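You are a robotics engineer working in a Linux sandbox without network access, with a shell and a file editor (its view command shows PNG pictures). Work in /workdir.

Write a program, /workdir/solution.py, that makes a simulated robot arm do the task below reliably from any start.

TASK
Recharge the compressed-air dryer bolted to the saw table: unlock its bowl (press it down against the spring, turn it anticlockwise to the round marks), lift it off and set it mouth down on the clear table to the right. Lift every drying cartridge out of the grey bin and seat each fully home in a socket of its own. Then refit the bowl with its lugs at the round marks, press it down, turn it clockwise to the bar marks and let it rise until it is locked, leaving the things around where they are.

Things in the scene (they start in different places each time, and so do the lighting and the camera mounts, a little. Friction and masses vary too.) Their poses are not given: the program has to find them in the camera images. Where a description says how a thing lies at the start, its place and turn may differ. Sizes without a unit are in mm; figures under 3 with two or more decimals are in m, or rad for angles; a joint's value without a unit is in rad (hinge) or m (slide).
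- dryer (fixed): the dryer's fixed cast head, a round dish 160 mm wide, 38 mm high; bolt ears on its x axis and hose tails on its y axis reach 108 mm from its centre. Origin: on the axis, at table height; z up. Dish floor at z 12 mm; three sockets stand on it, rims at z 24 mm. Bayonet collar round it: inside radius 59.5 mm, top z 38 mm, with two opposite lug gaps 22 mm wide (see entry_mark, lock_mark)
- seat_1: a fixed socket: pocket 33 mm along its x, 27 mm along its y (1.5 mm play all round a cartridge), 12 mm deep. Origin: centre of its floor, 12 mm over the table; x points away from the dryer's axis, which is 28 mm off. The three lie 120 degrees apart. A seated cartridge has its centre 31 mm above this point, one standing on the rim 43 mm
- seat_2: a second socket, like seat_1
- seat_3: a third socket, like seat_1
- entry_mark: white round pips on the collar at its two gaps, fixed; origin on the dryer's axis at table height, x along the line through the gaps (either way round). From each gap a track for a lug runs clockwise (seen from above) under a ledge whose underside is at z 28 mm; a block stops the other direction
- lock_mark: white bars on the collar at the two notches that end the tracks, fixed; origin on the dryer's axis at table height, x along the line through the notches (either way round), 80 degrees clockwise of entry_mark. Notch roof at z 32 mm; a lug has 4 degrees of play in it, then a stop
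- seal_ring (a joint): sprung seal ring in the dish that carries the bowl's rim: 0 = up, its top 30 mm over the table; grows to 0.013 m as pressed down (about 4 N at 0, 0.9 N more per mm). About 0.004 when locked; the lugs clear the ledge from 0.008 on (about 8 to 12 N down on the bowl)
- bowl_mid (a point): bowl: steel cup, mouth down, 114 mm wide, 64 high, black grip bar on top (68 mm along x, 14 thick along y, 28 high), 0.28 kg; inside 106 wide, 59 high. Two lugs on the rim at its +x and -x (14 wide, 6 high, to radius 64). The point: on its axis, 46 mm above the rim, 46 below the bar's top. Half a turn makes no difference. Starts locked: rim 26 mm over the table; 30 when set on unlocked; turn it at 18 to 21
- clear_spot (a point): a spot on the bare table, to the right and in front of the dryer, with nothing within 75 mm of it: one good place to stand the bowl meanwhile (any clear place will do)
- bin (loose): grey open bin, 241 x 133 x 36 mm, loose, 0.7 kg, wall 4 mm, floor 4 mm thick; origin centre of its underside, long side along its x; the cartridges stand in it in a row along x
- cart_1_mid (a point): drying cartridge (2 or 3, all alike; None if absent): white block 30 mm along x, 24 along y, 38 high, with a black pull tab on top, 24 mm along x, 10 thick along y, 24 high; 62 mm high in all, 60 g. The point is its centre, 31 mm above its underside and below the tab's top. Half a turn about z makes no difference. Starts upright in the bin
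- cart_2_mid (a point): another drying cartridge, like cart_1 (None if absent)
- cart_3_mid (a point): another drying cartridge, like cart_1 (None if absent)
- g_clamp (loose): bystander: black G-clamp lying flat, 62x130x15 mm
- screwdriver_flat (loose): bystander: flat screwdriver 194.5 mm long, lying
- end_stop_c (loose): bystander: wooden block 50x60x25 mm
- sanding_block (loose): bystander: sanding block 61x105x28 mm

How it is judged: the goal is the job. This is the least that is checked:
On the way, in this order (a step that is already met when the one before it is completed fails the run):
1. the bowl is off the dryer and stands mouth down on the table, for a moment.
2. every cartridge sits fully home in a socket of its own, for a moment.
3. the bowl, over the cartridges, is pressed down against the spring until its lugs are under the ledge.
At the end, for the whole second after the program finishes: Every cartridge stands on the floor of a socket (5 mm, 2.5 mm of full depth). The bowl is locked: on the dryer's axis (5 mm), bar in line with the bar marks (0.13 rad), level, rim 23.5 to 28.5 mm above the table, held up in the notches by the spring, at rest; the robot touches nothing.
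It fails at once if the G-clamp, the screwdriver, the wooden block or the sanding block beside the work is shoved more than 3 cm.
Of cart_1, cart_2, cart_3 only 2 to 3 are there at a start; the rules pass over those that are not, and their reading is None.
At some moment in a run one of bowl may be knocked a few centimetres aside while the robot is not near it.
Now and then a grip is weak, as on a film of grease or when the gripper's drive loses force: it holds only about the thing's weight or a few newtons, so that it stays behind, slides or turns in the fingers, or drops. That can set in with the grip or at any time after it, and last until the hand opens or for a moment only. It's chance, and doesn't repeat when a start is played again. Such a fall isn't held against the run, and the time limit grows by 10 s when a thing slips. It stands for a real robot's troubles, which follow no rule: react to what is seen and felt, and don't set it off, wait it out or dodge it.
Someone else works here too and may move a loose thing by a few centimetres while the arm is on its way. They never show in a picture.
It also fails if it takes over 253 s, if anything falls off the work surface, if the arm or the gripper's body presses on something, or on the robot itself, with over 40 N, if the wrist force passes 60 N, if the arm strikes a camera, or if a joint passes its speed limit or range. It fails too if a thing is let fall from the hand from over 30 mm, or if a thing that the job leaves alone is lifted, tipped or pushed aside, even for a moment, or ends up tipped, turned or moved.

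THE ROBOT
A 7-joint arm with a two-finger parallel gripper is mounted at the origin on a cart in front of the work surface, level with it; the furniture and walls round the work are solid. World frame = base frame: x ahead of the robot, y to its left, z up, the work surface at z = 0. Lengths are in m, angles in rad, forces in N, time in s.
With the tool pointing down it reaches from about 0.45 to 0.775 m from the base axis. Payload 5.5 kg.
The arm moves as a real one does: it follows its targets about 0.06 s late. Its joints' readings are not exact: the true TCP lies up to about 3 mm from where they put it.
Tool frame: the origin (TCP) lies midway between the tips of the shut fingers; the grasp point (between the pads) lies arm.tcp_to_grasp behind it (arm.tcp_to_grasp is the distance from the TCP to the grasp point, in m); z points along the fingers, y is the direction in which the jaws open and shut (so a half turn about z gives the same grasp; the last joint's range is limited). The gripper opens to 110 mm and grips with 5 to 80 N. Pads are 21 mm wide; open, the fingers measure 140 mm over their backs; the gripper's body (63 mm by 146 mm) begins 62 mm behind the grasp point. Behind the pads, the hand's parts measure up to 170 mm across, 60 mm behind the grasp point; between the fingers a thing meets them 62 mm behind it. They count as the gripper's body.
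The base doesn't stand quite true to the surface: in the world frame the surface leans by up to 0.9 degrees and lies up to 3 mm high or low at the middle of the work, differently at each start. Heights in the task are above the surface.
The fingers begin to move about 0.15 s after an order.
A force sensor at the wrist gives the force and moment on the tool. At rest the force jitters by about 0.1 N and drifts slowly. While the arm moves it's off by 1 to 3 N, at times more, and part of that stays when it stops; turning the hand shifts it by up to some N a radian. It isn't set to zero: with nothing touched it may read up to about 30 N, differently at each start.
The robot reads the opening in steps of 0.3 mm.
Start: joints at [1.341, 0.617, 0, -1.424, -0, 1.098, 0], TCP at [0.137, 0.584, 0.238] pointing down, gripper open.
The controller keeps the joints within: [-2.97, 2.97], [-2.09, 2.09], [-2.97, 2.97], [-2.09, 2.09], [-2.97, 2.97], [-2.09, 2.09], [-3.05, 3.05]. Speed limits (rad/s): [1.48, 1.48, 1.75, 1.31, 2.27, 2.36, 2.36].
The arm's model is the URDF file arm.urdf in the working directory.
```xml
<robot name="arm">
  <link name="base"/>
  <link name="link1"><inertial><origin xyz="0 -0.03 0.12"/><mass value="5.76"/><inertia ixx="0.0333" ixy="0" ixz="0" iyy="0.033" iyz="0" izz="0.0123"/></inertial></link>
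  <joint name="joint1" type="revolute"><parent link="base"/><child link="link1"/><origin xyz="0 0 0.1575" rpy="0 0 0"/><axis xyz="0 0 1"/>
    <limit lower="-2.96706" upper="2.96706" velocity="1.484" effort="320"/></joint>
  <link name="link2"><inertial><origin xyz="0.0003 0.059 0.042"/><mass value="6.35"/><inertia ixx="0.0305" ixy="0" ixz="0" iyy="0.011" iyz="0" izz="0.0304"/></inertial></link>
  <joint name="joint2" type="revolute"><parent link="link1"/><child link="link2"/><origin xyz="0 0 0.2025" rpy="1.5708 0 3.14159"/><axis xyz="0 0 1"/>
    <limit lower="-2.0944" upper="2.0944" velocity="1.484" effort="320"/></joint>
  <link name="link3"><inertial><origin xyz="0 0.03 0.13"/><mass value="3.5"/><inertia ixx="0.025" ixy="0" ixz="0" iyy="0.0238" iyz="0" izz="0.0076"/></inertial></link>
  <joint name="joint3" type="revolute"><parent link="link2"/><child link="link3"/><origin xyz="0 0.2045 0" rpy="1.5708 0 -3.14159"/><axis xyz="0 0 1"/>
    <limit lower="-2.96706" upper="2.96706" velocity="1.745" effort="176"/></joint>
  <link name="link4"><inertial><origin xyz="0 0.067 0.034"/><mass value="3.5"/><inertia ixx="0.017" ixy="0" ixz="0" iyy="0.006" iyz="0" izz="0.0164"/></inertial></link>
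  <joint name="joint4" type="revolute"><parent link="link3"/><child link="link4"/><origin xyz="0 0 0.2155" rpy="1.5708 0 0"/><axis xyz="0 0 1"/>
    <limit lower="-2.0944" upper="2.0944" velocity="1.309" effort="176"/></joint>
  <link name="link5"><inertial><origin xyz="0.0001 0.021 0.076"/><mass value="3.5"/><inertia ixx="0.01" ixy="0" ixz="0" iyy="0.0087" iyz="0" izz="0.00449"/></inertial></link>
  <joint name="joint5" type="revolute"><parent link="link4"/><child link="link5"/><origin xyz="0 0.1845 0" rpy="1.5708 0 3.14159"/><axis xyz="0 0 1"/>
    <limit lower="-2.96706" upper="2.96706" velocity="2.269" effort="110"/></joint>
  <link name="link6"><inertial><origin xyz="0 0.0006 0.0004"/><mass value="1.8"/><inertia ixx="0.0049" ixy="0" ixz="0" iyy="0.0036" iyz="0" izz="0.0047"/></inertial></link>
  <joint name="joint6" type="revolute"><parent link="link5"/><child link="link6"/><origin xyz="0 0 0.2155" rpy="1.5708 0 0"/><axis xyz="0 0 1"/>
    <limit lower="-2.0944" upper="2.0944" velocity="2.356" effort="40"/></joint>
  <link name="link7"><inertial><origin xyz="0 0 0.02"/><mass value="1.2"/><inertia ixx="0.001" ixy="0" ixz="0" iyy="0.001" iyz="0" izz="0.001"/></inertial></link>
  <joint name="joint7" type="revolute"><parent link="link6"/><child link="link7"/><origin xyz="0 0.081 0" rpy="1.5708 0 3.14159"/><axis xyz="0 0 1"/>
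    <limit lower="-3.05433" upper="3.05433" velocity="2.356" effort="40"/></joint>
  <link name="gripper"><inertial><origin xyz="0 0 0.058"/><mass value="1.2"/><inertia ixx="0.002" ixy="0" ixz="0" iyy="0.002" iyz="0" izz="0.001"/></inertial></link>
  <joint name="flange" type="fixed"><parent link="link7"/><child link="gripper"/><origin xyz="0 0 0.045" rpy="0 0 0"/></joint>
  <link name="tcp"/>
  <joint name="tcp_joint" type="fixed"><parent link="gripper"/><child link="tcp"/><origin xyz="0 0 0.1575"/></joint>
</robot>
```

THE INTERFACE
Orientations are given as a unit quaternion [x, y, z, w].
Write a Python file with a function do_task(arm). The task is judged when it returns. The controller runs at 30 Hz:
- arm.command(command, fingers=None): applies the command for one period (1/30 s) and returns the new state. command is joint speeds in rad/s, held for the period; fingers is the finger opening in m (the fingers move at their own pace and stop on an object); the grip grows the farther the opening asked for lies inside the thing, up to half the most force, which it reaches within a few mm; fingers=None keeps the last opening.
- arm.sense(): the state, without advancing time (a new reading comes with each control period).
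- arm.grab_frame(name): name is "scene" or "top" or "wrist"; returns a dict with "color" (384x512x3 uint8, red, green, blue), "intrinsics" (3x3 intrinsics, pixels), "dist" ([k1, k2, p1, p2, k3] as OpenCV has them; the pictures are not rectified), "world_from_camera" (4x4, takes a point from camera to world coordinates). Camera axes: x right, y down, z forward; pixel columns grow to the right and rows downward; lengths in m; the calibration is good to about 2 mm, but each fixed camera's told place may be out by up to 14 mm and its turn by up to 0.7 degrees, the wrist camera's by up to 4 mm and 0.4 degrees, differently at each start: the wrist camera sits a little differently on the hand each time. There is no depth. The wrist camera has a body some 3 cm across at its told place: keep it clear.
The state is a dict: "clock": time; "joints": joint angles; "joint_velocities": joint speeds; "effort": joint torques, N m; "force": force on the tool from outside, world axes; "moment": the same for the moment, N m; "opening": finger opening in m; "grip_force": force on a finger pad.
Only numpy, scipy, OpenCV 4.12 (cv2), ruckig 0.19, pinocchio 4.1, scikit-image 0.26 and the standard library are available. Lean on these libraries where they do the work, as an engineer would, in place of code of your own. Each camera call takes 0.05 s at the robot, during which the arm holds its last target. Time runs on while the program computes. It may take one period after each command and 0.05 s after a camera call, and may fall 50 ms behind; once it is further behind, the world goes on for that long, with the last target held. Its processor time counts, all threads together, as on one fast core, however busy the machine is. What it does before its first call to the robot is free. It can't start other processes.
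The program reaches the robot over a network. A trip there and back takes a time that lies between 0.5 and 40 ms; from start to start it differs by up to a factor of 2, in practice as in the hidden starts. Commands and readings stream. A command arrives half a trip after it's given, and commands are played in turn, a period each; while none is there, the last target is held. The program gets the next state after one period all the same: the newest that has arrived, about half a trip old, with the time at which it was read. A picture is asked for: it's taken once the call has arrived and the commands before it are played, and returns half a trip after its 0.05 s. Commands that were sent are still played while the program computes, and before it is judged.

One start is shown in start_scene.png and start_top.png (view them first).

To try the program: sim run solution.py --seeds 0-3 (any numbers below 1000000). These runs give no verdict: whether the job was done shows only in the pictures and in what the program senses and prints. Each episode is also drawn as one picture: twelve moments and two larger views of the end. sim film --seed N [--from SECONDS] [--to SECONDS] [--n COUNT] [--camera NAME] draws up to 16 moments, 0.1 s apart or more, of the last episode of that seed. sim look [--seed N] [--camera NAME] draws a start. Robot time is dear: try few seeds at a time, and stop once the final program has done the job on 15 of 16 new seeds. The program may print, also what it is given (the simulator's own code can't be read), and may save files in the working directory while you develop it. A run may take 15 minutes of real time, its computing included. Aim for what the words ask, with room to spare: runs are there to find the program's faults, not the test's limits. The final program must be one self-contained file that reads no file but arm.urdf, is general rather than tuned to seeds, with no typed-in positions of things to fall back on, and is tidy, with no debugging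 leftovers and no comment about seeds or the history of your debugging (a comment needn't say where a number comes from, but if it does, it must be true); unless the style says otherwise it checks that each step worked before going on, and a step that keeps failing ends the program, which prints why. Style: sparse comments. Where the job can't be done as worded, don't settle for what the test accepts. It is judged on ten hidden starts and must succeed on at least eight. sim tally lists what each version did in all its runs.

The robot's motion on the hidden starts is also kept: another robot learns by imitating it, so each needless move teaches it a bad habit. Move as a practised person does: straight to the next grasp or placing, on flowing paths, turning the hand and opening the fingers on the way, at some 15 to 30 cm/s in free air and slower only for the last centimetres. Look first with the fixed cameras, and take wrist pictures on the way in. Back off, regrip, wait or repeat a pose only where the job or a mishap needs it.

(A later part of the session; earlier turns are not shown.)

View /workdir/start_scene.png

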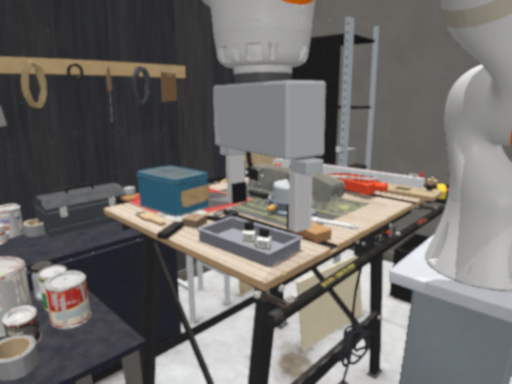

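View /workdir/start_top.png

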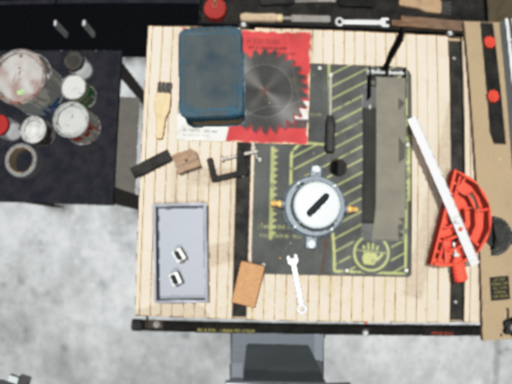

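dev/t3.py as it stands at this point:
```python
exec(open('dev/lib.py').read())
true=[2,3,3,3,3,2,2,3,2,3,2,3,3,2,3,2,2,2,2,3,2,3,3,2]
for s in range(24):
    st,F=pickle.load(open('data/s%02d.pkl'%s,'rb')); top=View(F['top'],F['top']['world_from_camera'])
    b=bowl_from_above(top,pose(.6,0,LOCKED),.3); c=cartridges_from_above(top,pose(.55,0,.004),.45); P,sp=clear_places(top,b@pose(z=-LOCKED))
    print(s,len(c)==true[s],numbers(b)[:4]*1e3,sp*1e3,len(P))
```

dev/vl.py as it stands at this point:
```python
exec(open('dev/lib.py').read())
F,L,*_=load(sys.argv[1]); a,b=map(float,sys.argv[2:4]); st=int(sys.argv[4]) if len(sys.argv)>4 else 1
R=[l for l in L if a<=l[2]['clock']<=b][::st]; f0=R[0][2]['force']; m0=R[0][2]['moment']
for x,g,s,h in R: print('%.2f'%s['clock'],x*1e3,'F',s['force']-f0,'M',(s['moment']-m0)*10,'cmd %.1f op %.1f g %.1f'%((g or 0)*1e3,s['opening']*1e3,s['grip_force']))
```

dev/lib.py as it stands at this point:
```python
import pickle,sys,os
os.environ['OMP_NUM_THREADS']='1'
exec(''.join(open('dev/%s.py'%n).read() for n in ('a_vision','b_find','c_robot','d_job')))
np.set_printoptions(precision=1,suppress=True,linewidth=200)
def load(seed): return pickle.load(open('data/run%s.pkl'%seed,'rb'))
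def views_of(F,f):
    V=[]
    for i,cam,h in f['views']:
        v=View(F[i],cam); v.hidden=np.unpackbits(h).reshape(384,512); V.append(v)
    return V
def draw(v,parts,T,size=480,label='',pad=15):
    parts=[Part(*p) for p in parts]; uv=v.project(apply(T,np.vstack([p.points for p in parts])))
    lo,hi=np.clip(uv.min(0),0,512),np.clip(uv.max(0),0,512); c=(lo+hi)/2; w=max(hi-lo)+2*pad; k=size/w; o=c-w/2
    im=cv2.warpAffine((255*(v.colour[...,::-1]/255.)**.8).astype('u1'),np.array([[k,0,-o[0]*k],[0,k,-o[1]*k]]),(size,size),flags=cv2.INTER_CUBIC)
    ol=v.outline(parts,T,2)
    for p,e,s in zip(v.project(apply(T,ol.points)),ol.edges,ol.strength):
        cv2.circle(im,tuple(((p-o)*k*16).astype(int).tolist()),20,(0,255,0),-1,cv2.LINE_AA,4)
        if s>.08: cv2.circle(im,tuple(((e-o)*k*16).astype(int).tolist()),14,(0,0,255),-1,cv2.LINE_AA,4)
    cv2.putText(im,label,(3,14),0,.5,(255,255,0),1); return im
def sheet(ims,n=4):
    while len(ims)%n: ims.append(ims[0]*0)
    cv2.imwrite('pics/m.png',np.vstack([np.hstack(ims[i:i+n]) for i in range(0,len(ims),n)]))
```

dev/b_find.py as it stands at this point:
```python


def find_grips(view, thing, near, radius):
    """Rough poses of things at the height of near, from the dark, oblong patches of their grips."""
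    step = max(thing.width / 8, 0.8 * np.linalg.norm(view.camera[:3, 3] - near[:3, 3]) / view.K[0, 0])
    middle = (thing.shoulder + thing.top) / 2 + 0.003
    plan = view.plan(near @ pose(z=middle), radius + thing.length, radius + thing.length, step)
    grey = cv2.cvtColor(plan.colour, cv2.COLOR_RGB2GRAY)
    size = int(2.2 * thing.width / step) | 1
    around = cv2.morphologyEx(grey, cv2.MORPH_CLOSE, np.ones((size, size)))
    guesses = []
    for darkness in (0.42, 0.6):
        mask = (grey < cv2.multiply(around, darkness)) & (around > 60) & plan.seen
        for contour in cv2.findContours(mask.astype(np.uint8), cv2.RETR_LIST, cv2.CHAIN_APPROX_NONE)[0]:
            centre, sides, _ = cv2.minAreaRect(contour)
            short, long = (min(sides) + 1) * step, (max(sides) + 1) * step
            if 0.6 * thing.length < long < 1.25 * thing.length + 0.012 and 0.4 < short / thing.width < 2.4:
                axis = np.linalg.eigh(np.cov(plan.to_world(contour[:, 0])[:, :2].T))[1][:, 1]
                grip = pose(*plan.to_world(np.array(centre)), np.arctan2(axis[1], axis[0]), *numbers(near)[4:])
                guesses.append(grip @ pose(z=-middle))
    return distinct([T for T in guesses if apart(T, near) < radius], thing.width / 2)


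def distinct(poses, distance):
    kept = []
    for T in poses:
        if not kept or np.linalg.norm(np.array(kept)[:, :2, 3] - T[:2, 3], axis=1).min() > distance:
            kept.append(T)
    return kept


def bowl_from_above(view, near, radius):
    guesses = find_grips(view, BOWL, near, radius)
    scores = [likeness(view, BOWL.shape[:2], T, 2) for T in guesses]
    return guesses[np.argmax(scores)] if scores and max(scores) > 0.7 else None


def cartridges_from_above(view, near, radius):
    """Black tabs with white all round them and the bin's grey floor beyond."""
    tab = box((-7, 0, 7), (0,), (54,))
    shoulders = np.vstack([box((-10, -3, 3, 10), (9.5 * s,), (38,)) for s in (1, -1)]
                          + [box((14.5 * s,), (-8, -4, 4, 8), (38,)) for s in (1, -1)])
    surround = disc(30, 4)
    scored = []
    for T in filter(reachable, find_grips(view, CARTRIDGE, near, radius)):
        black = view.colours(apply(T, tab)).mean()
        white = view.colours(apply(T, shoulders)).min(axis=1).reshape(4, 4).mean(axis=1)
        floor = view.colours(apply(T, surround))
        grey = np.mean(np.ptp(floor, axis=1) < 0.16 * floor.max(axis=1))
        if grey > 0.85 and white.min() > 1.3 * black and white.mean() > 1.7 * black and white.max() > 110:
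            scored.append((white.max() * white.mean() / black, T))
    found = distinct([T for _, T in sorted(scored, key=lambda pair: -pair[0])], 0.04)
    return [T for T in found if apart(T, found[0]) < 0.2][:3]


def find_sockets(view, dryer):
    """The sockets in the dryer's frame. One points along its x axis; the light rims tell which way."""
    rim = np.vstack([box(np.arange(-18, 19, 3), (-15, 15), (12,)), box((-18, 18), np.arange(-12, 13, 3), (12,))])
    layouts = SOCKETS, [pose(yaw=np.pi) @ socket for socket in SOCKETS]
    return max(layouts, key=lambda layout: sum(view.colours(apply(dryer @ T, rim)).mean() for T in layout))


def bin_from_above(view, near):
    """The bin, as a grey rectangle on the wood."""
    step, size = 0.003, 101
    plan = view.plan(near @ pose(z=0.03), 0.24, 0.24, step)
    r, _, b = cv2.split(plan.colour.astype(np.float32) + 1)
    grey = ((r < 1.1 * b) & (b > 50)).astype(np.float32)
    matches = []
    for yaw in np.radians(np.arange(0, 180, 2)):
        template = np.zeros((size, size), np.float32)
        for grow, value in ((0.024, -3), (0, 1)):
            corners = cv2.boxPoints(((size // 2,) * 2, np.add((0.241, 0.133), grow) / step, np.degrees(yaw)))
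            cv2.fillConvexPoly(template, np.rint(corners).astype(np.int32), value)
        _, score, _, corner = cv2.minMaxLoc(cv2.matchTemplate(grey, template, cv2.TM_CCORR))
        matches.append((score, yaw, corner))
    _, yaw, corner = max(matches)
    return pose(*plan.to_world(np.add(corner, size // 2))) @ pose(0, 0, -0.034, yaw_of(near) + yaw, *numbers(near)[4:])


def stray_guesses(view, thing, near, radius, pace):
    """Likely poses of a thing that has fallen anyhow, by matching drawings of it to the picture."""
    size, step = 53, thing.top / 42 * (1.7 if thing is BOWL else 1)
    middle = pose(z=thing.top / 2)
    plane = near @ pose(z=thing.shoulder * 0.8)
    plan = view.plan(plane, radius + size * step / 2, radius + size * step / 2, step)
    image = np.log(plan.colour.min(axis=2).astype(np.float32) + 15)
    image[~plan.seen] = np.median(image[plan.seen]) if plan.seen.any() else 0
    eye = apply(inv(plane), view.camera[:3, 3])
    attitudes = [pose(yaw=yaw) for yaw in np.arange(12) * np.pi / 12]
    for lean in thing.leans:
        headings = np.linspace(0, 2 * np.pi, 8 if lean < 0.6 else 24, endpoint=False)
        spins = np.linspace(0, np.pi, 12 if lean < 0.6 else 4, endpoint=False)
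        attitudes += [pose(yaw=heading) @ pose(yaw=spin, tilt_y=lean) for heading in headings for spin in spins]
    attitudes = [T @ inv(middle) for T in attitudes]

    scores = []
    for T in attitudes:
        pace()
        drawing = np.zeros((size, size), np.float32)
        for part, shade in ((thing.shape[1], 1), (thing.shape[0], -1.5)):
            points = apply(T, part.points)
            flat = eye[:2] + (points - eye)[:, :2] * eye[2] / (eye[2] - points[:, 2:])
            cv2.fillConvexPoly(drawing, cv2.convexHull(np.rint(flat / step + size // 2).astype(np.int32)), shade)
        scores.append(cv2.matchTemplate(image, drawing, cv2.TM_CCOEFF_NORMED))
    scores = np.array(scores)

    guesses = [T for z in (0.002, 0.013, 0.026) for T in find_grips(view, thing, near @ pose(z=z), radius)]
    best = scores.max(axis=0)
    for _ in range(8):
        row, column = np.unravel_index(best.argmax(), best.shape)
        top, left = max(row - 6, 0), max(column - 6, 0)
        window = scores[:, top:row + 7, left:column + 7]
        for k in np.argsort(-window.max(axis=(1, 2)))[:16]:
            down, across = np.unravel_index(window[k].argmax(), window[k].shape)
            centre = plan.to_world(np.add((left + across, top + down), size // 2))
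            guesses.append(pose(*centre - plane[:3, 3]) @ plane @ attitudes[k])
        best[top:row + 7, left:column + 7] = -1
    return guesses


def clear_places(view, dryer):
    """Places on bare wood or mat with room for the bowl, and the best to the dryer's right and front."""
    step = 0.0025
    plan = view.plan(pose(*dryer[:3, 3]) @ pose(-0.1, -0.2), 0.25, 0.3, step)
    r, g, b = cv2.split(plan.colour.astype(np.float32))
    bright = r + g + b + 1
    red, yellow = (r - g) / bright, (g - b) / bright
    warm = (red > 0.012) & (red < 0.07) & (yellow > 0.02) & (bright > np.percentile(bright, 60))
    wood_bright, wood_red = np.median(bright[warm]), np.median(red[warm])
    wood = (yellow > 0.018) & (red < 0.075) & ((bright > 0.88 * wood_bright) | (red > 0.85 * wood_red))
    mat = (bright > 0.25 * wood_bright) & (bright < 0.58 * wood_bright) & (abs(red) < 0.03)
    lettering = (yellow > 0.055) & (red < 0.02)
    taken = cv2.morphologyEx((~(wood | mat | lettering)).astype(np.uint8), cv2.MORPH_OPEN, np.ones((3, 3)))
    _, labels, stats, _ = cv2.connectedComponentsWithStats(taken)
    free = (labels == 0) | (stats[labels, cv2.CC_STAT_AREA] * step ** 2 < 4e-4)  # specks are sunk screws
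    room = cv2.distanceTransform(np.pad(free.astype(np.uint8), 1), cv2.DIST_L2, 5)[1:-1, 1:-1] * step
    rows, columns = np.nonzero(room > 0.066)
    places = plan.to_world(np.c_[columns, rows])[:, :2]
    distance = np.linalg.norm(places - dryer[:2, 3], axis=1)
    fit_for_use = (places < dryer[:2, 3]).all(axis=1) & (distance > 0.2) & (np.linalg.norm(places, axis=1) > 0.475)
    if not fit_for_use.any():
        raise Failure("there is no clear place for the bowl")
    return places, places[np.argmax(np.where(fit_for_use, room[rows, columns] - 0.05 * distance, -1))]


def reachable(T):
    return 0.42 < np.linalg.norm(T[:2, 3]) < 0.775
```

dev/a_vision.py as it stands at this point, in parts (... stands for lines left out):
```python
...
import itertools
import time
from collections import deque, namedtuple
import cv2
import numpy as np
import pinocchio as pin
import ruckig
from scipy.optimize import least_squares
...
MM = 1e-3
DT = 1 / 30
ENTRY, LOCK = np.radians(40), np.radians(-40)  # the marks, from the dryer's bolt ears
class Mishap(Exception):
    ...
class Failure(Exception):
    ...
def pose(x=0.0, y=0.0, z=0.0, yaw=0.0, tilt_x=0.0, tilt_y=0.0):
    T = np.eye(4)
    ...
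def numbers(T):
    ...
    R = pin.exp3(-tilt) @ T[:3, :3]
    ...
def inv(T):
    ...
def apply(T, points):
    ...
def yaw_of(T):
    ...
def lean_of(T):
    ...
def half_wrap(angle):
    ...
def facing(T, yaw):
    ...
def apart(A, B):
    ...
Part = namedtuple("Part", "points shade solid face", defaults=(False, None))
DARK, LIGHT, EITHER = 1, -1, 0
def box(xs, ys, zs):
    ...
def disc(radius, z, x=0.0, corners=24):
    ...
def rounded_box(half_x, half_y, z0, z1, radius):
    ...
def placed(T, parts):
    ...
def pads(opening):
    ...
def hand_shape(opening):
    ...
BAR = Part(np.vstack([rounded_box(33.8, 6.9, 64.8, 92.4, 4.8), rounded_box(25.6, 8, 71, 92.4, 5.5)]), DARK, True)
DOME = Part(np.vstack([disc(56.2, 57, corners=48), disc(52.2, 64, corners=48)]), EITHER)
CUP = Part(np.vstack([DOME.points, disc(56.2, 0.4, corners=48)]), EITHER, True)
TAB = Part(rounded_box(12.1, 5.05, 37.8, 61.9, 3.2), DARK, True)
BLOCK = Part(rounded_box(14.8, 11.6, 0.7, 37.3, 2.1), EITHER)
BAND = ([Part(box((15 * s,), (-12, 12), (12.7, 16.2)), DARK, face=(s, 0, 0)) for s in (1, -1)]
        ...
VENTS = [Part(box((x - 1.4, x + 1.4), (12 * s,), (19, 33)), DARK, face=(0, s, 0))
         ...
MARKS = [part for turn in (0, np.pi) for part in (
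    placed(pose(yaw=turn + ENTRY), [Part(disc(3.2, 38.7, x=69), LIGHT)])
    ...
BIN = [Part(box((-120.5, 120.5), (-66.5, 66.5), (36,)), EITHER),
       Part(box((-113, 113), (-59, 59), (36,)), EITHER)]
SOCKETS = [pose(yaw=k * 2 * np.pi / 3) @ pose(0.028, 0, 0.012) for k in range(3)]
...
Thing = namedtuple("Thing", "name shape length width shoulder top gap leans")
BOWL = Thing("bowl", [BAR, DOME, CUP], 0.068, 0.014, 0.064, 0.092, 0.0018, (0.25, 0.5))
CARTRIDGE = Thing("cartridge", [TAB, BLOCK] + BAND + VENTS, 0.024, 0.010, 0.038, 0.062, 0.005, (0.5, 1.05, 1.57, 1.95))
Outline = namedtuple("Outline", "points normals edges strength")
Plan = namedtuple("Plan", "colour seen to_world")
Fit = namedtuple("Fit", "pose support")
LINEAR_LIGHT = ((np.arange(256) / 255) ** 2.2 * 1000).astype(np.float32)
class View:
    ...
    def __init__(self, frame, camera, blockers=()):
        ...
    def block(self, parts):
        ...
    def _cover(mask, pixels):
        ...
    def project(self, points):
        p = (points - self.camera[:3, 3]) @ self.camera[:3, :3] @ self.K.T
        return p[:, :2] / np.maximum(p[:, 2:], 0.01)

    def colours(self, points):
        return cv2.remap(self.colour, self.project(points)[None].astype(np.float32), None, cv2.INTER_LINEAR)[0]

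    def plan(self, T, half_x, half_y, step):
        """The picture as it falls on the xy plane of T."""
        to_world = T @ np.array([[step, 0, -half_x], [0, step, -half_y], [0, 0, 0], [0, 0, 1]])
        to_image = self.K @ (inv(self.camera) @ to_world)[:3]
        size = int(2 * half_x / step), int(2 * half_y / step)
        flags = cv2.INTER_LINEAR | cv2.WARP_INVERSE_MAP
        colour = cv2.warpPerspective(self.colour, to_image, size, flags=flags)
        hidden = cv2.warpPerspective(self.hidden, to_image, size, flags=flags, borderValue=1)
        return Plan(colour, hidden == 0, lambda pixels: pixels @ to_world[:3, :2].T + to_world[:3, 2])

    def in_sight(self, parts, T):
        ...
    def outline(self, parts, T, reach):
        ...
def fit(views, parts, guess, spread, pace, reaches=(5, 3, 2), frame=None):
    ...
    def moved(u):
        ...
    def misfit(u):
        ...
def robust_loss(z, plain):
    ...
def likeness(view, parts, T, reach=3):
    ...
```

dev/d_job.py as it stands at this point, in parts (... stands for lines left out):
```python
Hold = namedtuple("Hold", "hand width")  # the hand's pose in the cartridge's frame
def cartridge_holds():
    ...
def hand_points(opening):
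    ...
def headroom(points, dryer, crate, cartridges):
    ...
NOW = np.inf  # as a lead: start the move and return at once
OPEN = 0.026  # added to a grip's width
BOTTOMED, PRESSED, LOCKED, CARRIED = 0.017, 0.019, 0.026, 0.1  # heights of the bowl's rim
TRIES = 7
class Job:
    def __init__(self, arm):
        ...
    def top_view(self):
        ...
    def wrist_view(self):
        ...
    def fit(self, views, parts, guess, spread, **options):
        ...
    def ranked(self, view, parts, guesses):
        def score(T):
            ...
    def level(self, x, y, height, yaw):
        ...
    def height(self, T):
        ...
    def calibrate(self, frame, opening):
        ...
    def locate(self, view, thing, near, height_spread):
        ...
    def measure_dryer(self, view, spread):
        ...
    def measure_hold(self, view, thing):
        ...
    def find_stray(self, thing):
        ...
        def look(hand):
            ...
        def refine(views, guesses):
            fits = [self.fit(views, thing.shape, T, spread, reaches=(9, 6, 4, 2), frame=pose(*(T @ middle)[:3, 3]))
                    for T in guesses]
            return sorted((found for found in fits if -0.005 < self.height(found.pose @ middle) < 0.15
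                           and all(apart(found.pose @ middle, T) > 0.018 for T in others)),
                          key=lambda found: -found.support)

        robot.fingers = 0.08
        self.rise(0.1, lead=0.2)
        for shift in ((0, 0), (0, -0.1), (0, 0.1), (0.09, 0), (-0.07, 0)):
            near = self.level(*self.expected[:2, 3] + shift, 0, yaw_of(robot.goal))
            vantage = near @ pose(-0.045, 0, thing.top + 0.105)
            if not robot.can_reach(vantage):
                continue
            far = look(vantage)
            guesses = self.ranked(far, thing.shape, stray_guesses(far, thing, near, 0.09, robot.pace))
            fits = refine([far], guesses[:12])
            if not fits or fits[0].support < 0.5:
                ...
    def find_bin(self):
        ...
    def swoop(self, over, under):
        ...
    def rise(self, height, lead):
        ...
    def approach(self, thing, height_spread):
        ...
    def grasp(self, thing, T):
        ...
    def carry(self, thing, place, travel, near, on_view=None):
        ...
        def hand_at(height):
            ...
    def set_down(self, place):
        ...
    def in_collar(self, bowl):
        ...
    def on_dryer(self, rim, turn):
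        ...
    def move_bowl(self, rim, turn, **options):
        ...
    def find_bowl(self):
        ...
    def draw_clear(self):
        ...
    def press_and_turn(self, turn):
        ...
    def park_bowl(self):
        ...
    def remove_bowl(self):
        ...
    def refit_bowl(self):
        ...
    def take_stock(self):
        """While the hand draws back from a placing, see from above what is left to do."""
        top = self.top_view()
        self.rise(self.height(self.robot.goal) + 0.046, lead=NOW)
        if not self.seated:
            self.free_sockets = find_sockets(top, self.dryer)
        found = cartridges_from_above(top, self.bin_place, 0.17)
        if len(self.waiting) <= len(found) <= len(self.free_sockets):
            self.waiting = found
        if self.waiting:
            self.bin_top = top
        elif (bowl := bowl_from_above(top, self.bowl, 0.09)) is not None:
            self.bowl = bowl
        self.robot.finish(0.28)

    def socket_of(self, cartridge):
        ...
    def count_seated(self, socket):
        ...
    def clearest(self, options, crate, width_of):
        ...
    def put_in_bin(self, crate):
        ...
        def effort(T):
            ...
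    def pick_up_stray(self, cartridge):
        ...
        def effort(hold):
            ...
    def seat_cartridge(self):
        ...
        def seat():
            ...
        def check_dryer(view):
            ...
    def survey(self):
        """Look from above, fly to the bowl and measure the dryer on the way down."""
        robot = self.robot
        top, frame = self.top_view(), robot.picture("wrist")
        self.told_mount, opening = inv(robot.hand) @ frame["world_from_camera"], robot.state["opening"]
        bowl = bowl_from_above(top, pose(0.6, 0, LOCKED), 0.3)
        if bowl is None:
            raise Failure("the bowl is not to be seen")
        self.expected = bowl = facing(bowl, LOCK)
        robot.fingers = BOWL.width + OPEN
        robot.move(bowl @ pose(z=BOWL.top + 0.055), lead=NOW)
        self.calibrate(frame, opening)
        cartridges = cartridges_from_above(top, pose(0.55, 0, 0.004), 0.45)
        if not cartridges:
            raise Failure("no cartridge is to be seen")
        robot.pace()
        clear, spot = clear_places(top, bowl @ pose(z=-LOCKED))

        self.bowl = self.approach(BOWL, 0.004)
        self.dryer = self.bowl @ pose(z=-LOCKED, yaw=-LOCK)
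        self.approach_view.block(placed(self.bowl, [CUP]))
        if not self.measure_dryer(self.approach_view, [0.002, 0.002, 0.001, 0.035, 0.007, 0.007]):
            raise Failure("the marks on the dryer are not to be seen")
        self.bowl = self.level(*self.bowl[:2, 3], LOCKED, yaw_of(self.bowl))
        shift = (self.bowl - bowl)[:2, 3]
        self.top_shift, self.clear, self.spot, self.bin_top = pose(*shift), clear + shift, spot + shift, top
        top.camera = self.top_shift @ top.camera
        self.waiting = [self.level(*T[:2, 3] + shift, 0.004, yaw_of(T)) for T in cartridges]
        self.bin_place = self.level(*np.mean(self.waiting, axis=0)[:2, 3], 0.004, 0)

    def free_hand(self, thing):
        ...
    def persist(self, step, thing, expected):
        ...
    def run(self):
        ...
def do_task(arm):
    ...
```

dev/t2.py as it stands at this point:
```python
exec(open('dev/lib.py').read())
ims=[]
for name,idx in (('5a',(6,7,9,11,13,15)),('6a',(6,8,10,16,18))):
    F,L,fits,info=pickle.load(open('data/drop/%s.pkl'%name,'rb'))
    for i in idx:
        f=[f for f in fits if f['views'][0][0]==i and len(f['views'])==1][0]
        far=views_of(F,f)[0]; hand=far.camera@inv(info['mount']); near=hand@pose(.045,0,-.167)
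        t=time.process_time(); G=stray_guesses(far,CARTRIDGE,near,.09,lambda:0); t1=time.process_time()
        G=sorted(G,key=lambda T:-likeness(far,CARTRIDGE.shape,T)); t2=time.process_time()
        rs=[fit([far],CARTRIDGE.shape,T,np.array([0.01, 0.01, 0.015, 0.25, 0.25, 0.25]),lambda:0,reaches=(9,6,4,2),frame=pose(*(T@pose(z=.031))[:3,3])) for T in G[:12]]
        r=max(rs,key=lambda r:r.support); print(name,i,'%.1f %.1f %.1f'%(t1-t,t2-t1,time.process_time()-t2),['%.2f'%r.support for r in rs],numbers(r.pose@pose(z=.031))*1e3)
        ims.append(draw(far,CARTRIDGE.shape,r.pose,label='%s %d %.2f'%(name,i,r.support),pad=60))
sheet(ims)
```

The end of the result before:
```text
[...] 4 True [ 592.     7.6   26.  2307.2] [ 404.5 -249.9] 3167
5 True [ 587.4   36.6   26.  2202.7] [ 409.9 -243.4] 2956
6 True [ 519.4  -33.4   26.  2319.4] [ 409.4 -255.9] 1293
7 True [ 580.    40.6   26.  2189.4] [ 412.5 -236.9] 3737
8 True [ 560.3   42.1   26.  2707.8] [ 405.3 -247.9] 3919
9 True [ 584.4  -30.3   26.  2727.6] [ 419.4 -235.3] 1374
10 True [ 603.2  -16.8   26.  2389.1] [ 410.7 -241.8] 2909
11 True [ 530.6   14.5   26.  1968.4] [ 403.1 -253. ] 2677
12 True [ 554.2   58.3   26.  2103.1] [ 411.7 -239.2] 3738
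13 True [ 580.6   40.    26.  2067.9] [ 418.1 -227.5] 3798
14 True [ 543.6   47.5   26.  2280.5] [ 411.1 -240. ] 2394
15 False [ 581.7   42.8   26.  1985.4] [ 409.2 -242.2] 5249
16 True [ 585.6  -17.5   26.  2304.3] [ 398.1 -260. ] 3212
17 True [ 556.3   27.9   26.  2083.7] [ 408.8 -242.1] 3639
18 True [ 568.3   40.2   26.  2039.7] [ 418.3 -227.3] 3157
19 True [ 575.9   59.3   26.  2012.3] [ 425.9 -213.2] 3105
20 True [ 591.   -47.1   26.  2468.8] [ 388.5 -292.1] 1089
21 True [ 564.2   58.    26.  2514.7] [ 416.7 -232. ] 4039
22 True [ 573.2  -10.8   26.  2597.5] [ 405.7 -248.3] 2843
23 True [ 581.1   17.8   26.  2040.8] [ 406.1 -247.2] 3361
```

```bash
cd /workdir; cp pics/m.png pics/m1.png; cat > dev/t4.py <<'E'
exec(open('dev/lib.py').read())
st,F=pickle.load(open('data/s15.pkl','rb')); top=View(F['top'],F['top']['world_from_camera'])
c=cartridges_from_above(top,pose(.55,0,.004),.45); print([numbers(T)*1e3 for T in c])
im=top.colour[...,::-1].copy(); im=cv2.resize(im,None,fx=3,fy=3,interpolation=cv2.INTER_CUBIC)
for T in c: cv2.circle(im,(top.project(apply(T,np.array([[0,0,.05]])))[0]*3+1).astype(int).tolist(),25,(0,0,255))
cv2.imwrite('pics/m.png',im)
E
python3 dev/t4.py
```

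View /workdir/pics/m1.png

View /workdir/pics/m.png

```text
[array([  564.7,   282.8,     4. , -2835.4,    -0. ,     0. ]), array([ 491. ,  295.4,    4. , 2733.8,   -0. ,    0. ]), array([  547.3,    90.7,     4. , -2443.3,    -0. ,     0. ])]
```

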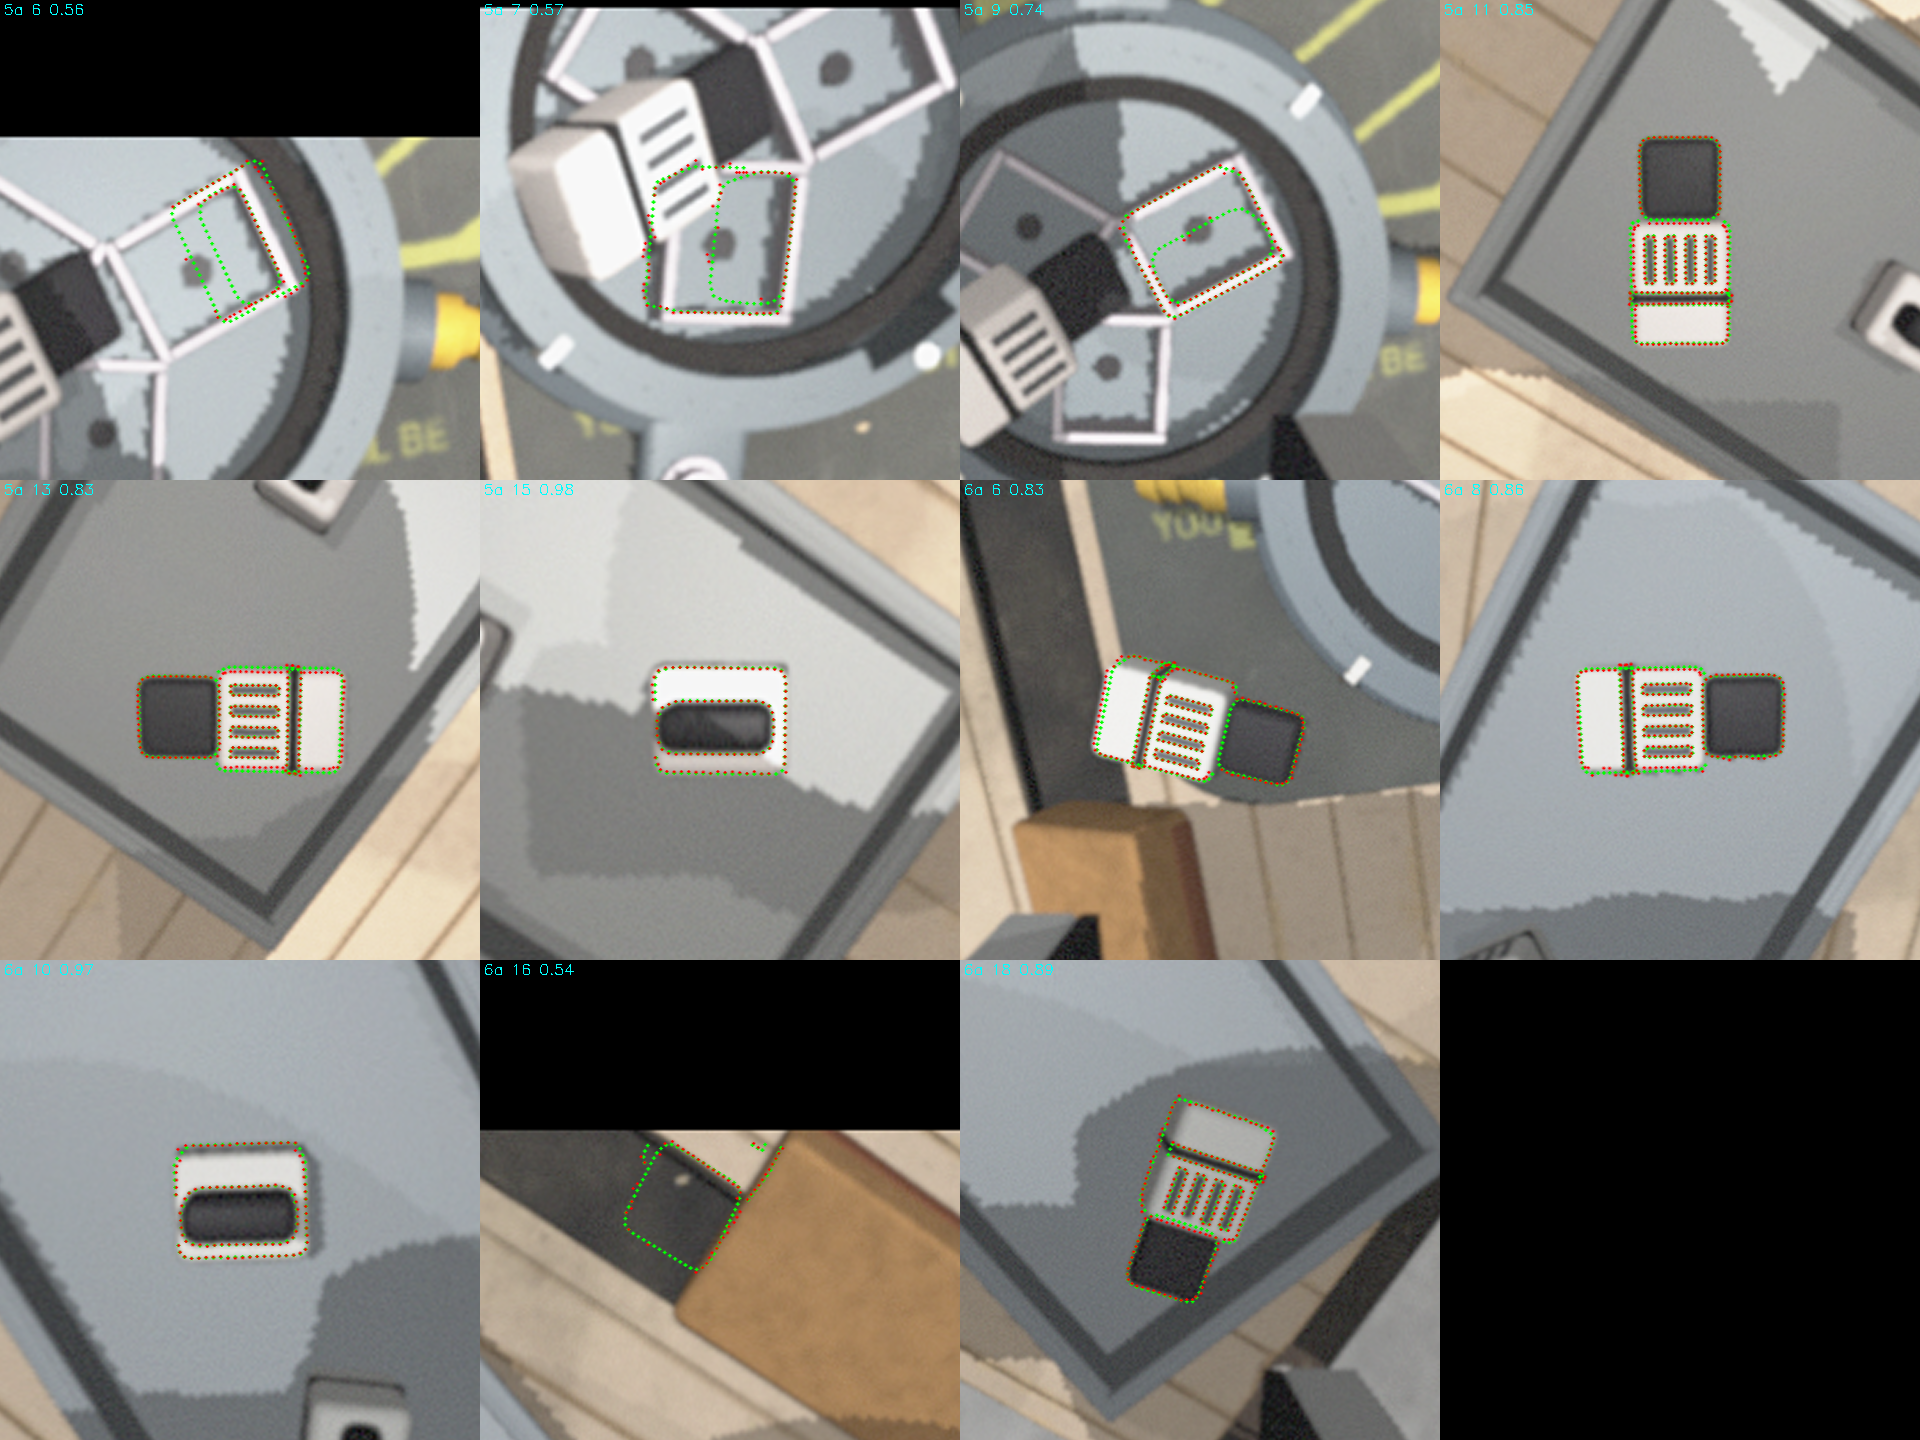

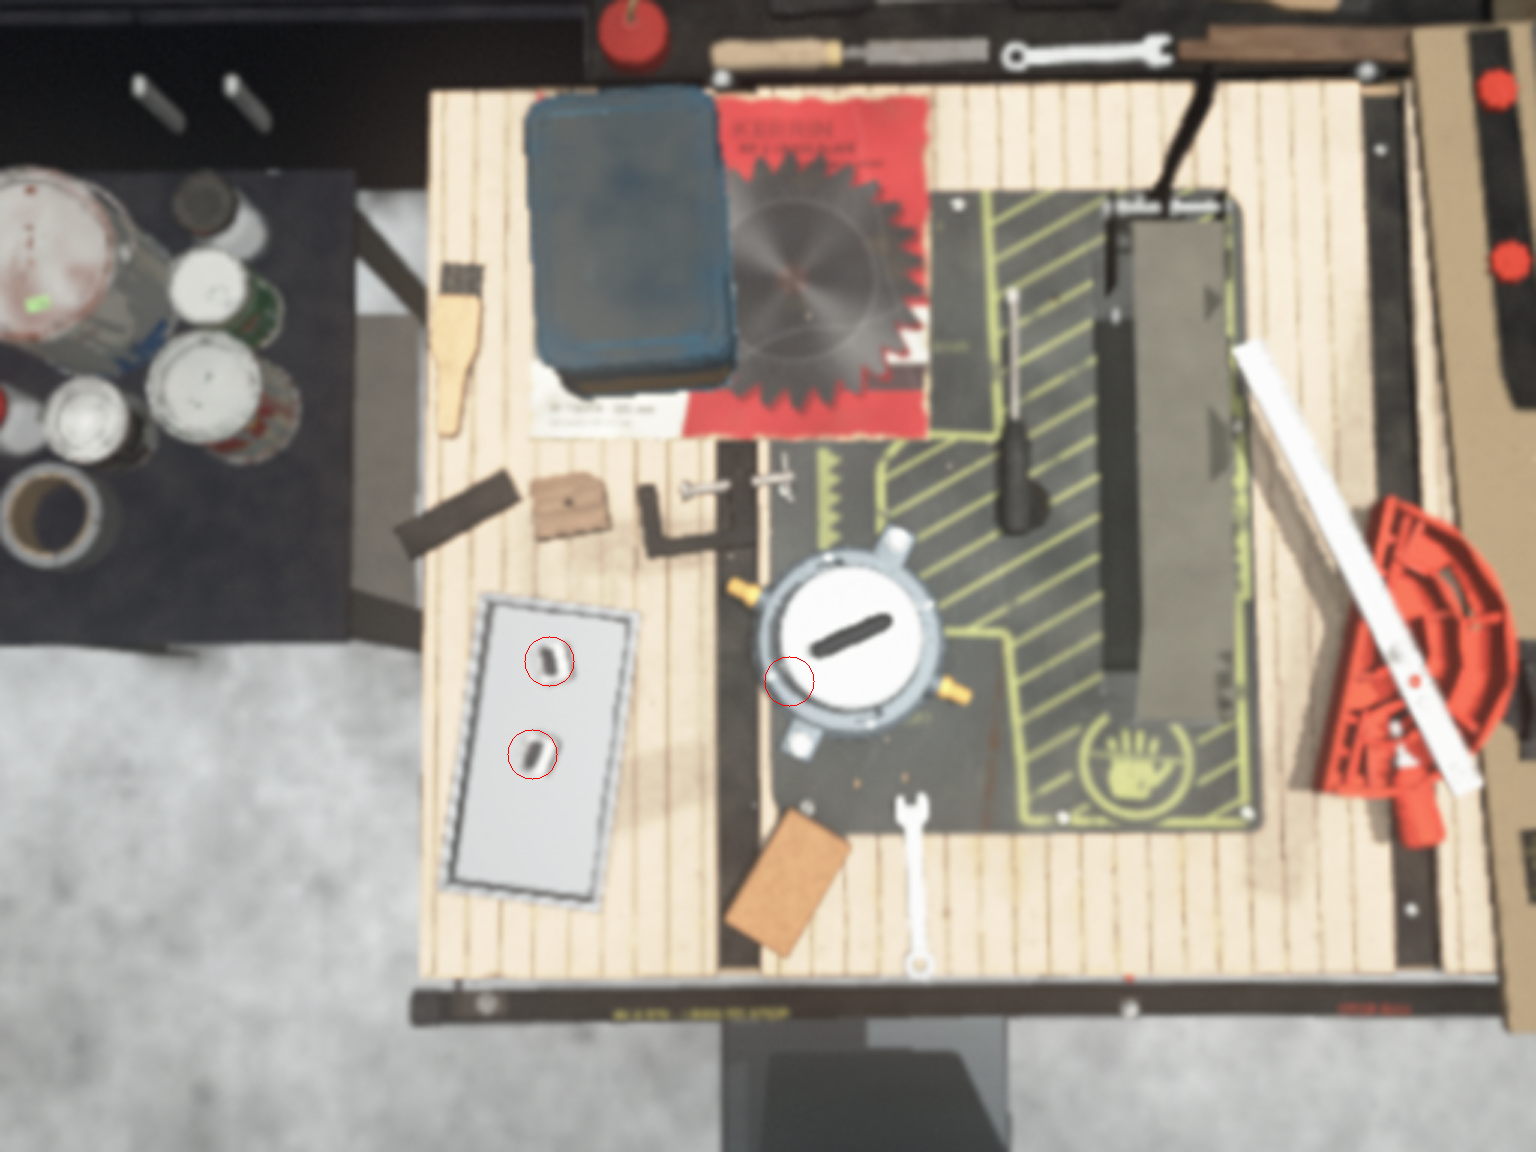

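```bash
cd /workdir; cat > /tmp/e.py <<'E'
exec(open('dev/ed.py').read())
rep('b_find',"def cartridges_from_above(view, near, radius):","def cartridges_from_above(view, near, radius, dryer):",
"    for T in filter(reachable, find_grips(view, CARTRIDGE, near, radius)):\n","    for T in find_grips(view, CARTRIDGE, near, radius):\n        if not 0.42 < np.linalg.norm(T[:2, 3]) < 0.775 or apart(T, dryer) < 0.115:\n            continue\n",
'''

def reachable(T):
    return 0.42 < np.linalg.norm(T[:2, 3]) < 0.775
''','')
rep('a_vision','''    def plan(self, T''','''    def shows_dark_grip(self, thing, T):
        """Whether the thing at T would be mostly in sight, with its grip much darker than its body."""
        grip, body = (np.zeros_like(self.hidden) for _ in range(2))
        for mask, part in zip((grip, body), thing.shape):
            cv2.fillConvexPoly(mask, cv2.convexHull(self.project(apply(T, part.points)).astype(np.int32)), 1)
        dark, light = (self.colour[mask > self.hidden, 2] for mask in (grip, body > grip))
        return (len(dark) + len(light) > 0.6 * np.count_nonzero(grip | body) and min(len(dark), len(light)) > 50
                and np.percentile(dark, 35) < 0.55 * np.median(light))

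    def plan(self, T''')
rep('d_job',"cartridges_from_above(top, self.bin_place, 0.17)","cartridges_from_above(top, self.bin_place, 0.17, self.dryer)",
"pose(0.55, 0, 0.004), 0.45)","pose(0.55, 0, 0.004), 0.45, bowl)",
'''            guesses = self.ranked(far, thing.shape, stray_guesses(far, thing, near, 0.09, robot.pace))
            fits = refine([far], guesses[:12])
''','''            guesses = [T for T in stray_guesses(far, thing, near, 0.09, robot.pace) if far.shows_dark_grip(thing, T)]
            fits = refine([far], self.ranked(far, thing.shape, guesses)[:12])
''',
'''                           and all(apart(found.pose @ middle, T) > 0.018 for T in others)),
''','''                           and all(apart(found.pose @ middle, T) > 0.018 for T in others)
                           and views[-1].shows_dark_grip(thing, found.pose)),
''')
E
python3 /tmp/e.py; sed -i 's/,.45); P/,.45,b); P/' dev/t3.py; python3 dev/t3.py | grep -c True
sed -i 's/G=sorted(G,key/G=[T for T in G if far.shows_dark_grip(CARTRIDGE,T)]; print(len(G)); G=sorted(G,key/; s/r=max(rs,/rs=[r for r in rs if far.shows_dark_grip(CARTRIDGE,r.pose)] or [Fit(near,0)]; r=max(rs,/' dev/t2.py; python3 dev/t2.py
```

View /workdir/pics/m.png

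```text
24
134
5a 6 1.1 0.8 0.7 ['0.41', '0.30', '0.30', '0.30', '0.28', '0.25', '0.30', '0.39', '0.39', '0.24'] [  598.7    44.1    32.6 -2488.5    91.1  -153.8]
132
5a 7 0.6 0.5 0.5 ['0.39', '0.32', '0.33', '0.34', '0.33', '0.26', '0.38', '0.25', '0.40', '0.42', '0.36', '0.24'] [ 608.    85.1    2.4 2910.5  120.7   27.8]
132
5a 9 0.4 0.6 0.5 ['0.40', '0.40', '0.35', '0.39', '0.32', '0.39', '0.54', '0.36', '0.43', '0.27', '0.27', '0.30'] [ 593.5   42.4    4.9 1053.9  -19.7   -5. ]
131
5a 11 0.4 0.6 0.5 ['0.85', '0.84', '0.84', '0.51', '0.84', '0.85', '0.52', '0.47', '0.84', '0.85', '0.85', '0.49'] [  443.4   288.2    16.6 -2565.2 -1392.4  -878.8]
131
5a 13 0.4 0.6 0.5 ['0.82', '0.82', '0.83', '0.83', '0.50', '0.50', '0.46', '0.46', '0.81', '0.81', '0.69', '0.69'] [  445.1   286.     18.7 -2566.6 -1366.5  -897.8]
84
5a 15 0.3 0.4 0.3 ['0.98', '0.98', '0.98', '0.84', '0.36', '0.39', '0.31', '0.23', '0.36', '0.32', '0.32', '0.18'] [  448.4   285.9    28.7 -2586.4    12.3     4.3]
130
6a 6 0.3 0.5 0.4 ['0.83', '0.49', '0.38', '0.83', '0.72', '0.70', '0.51', '0.52', '0.49', '0.32', '0.32', '0.29'] [ 457.8   76.3   15.2 -417.8 1470.1 -646.4]
132
6a 8 0.3 0.5 0.4 ['0.85', '0.85', '0.86', '0.50', '0.50', '0.80', '0.80', '0.86', '0.53', '0.53', '0.58', '0.72'] [ 498.   251.5   22.8  180.3 1637.2  365.2]
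83
6a 10 0.3 0.3 0.3 ['0.97', '0.97', '0.97', '0.97', '0.96', '0.97', '0.97', '0.97', '0.97', '0.79', '0.96', '0.70'] [462.9 264.8  33.  756.8  -6.   -9.4]
80
6a 16 0.3 0.5 0.5 ['0.46', '0.46', '0.38', '0.42', '0.42', '0.35', '0.35', '0.54', '0.46', '0.43', '0.39', '0.39'] [  447.1   111.     30.6 -3126.2 -1072.4   -74.4]
67
6a 18 0.3 0.3 0.4 ['0.89', '0.87', '0.54', '0.54', '0.53', '0.53', '0.54', '0.54', '0.49', '0.74', '0.86', '0.77'] [  373.4   293.2    16.5 -2915.  -1505.7  -370.4]
```

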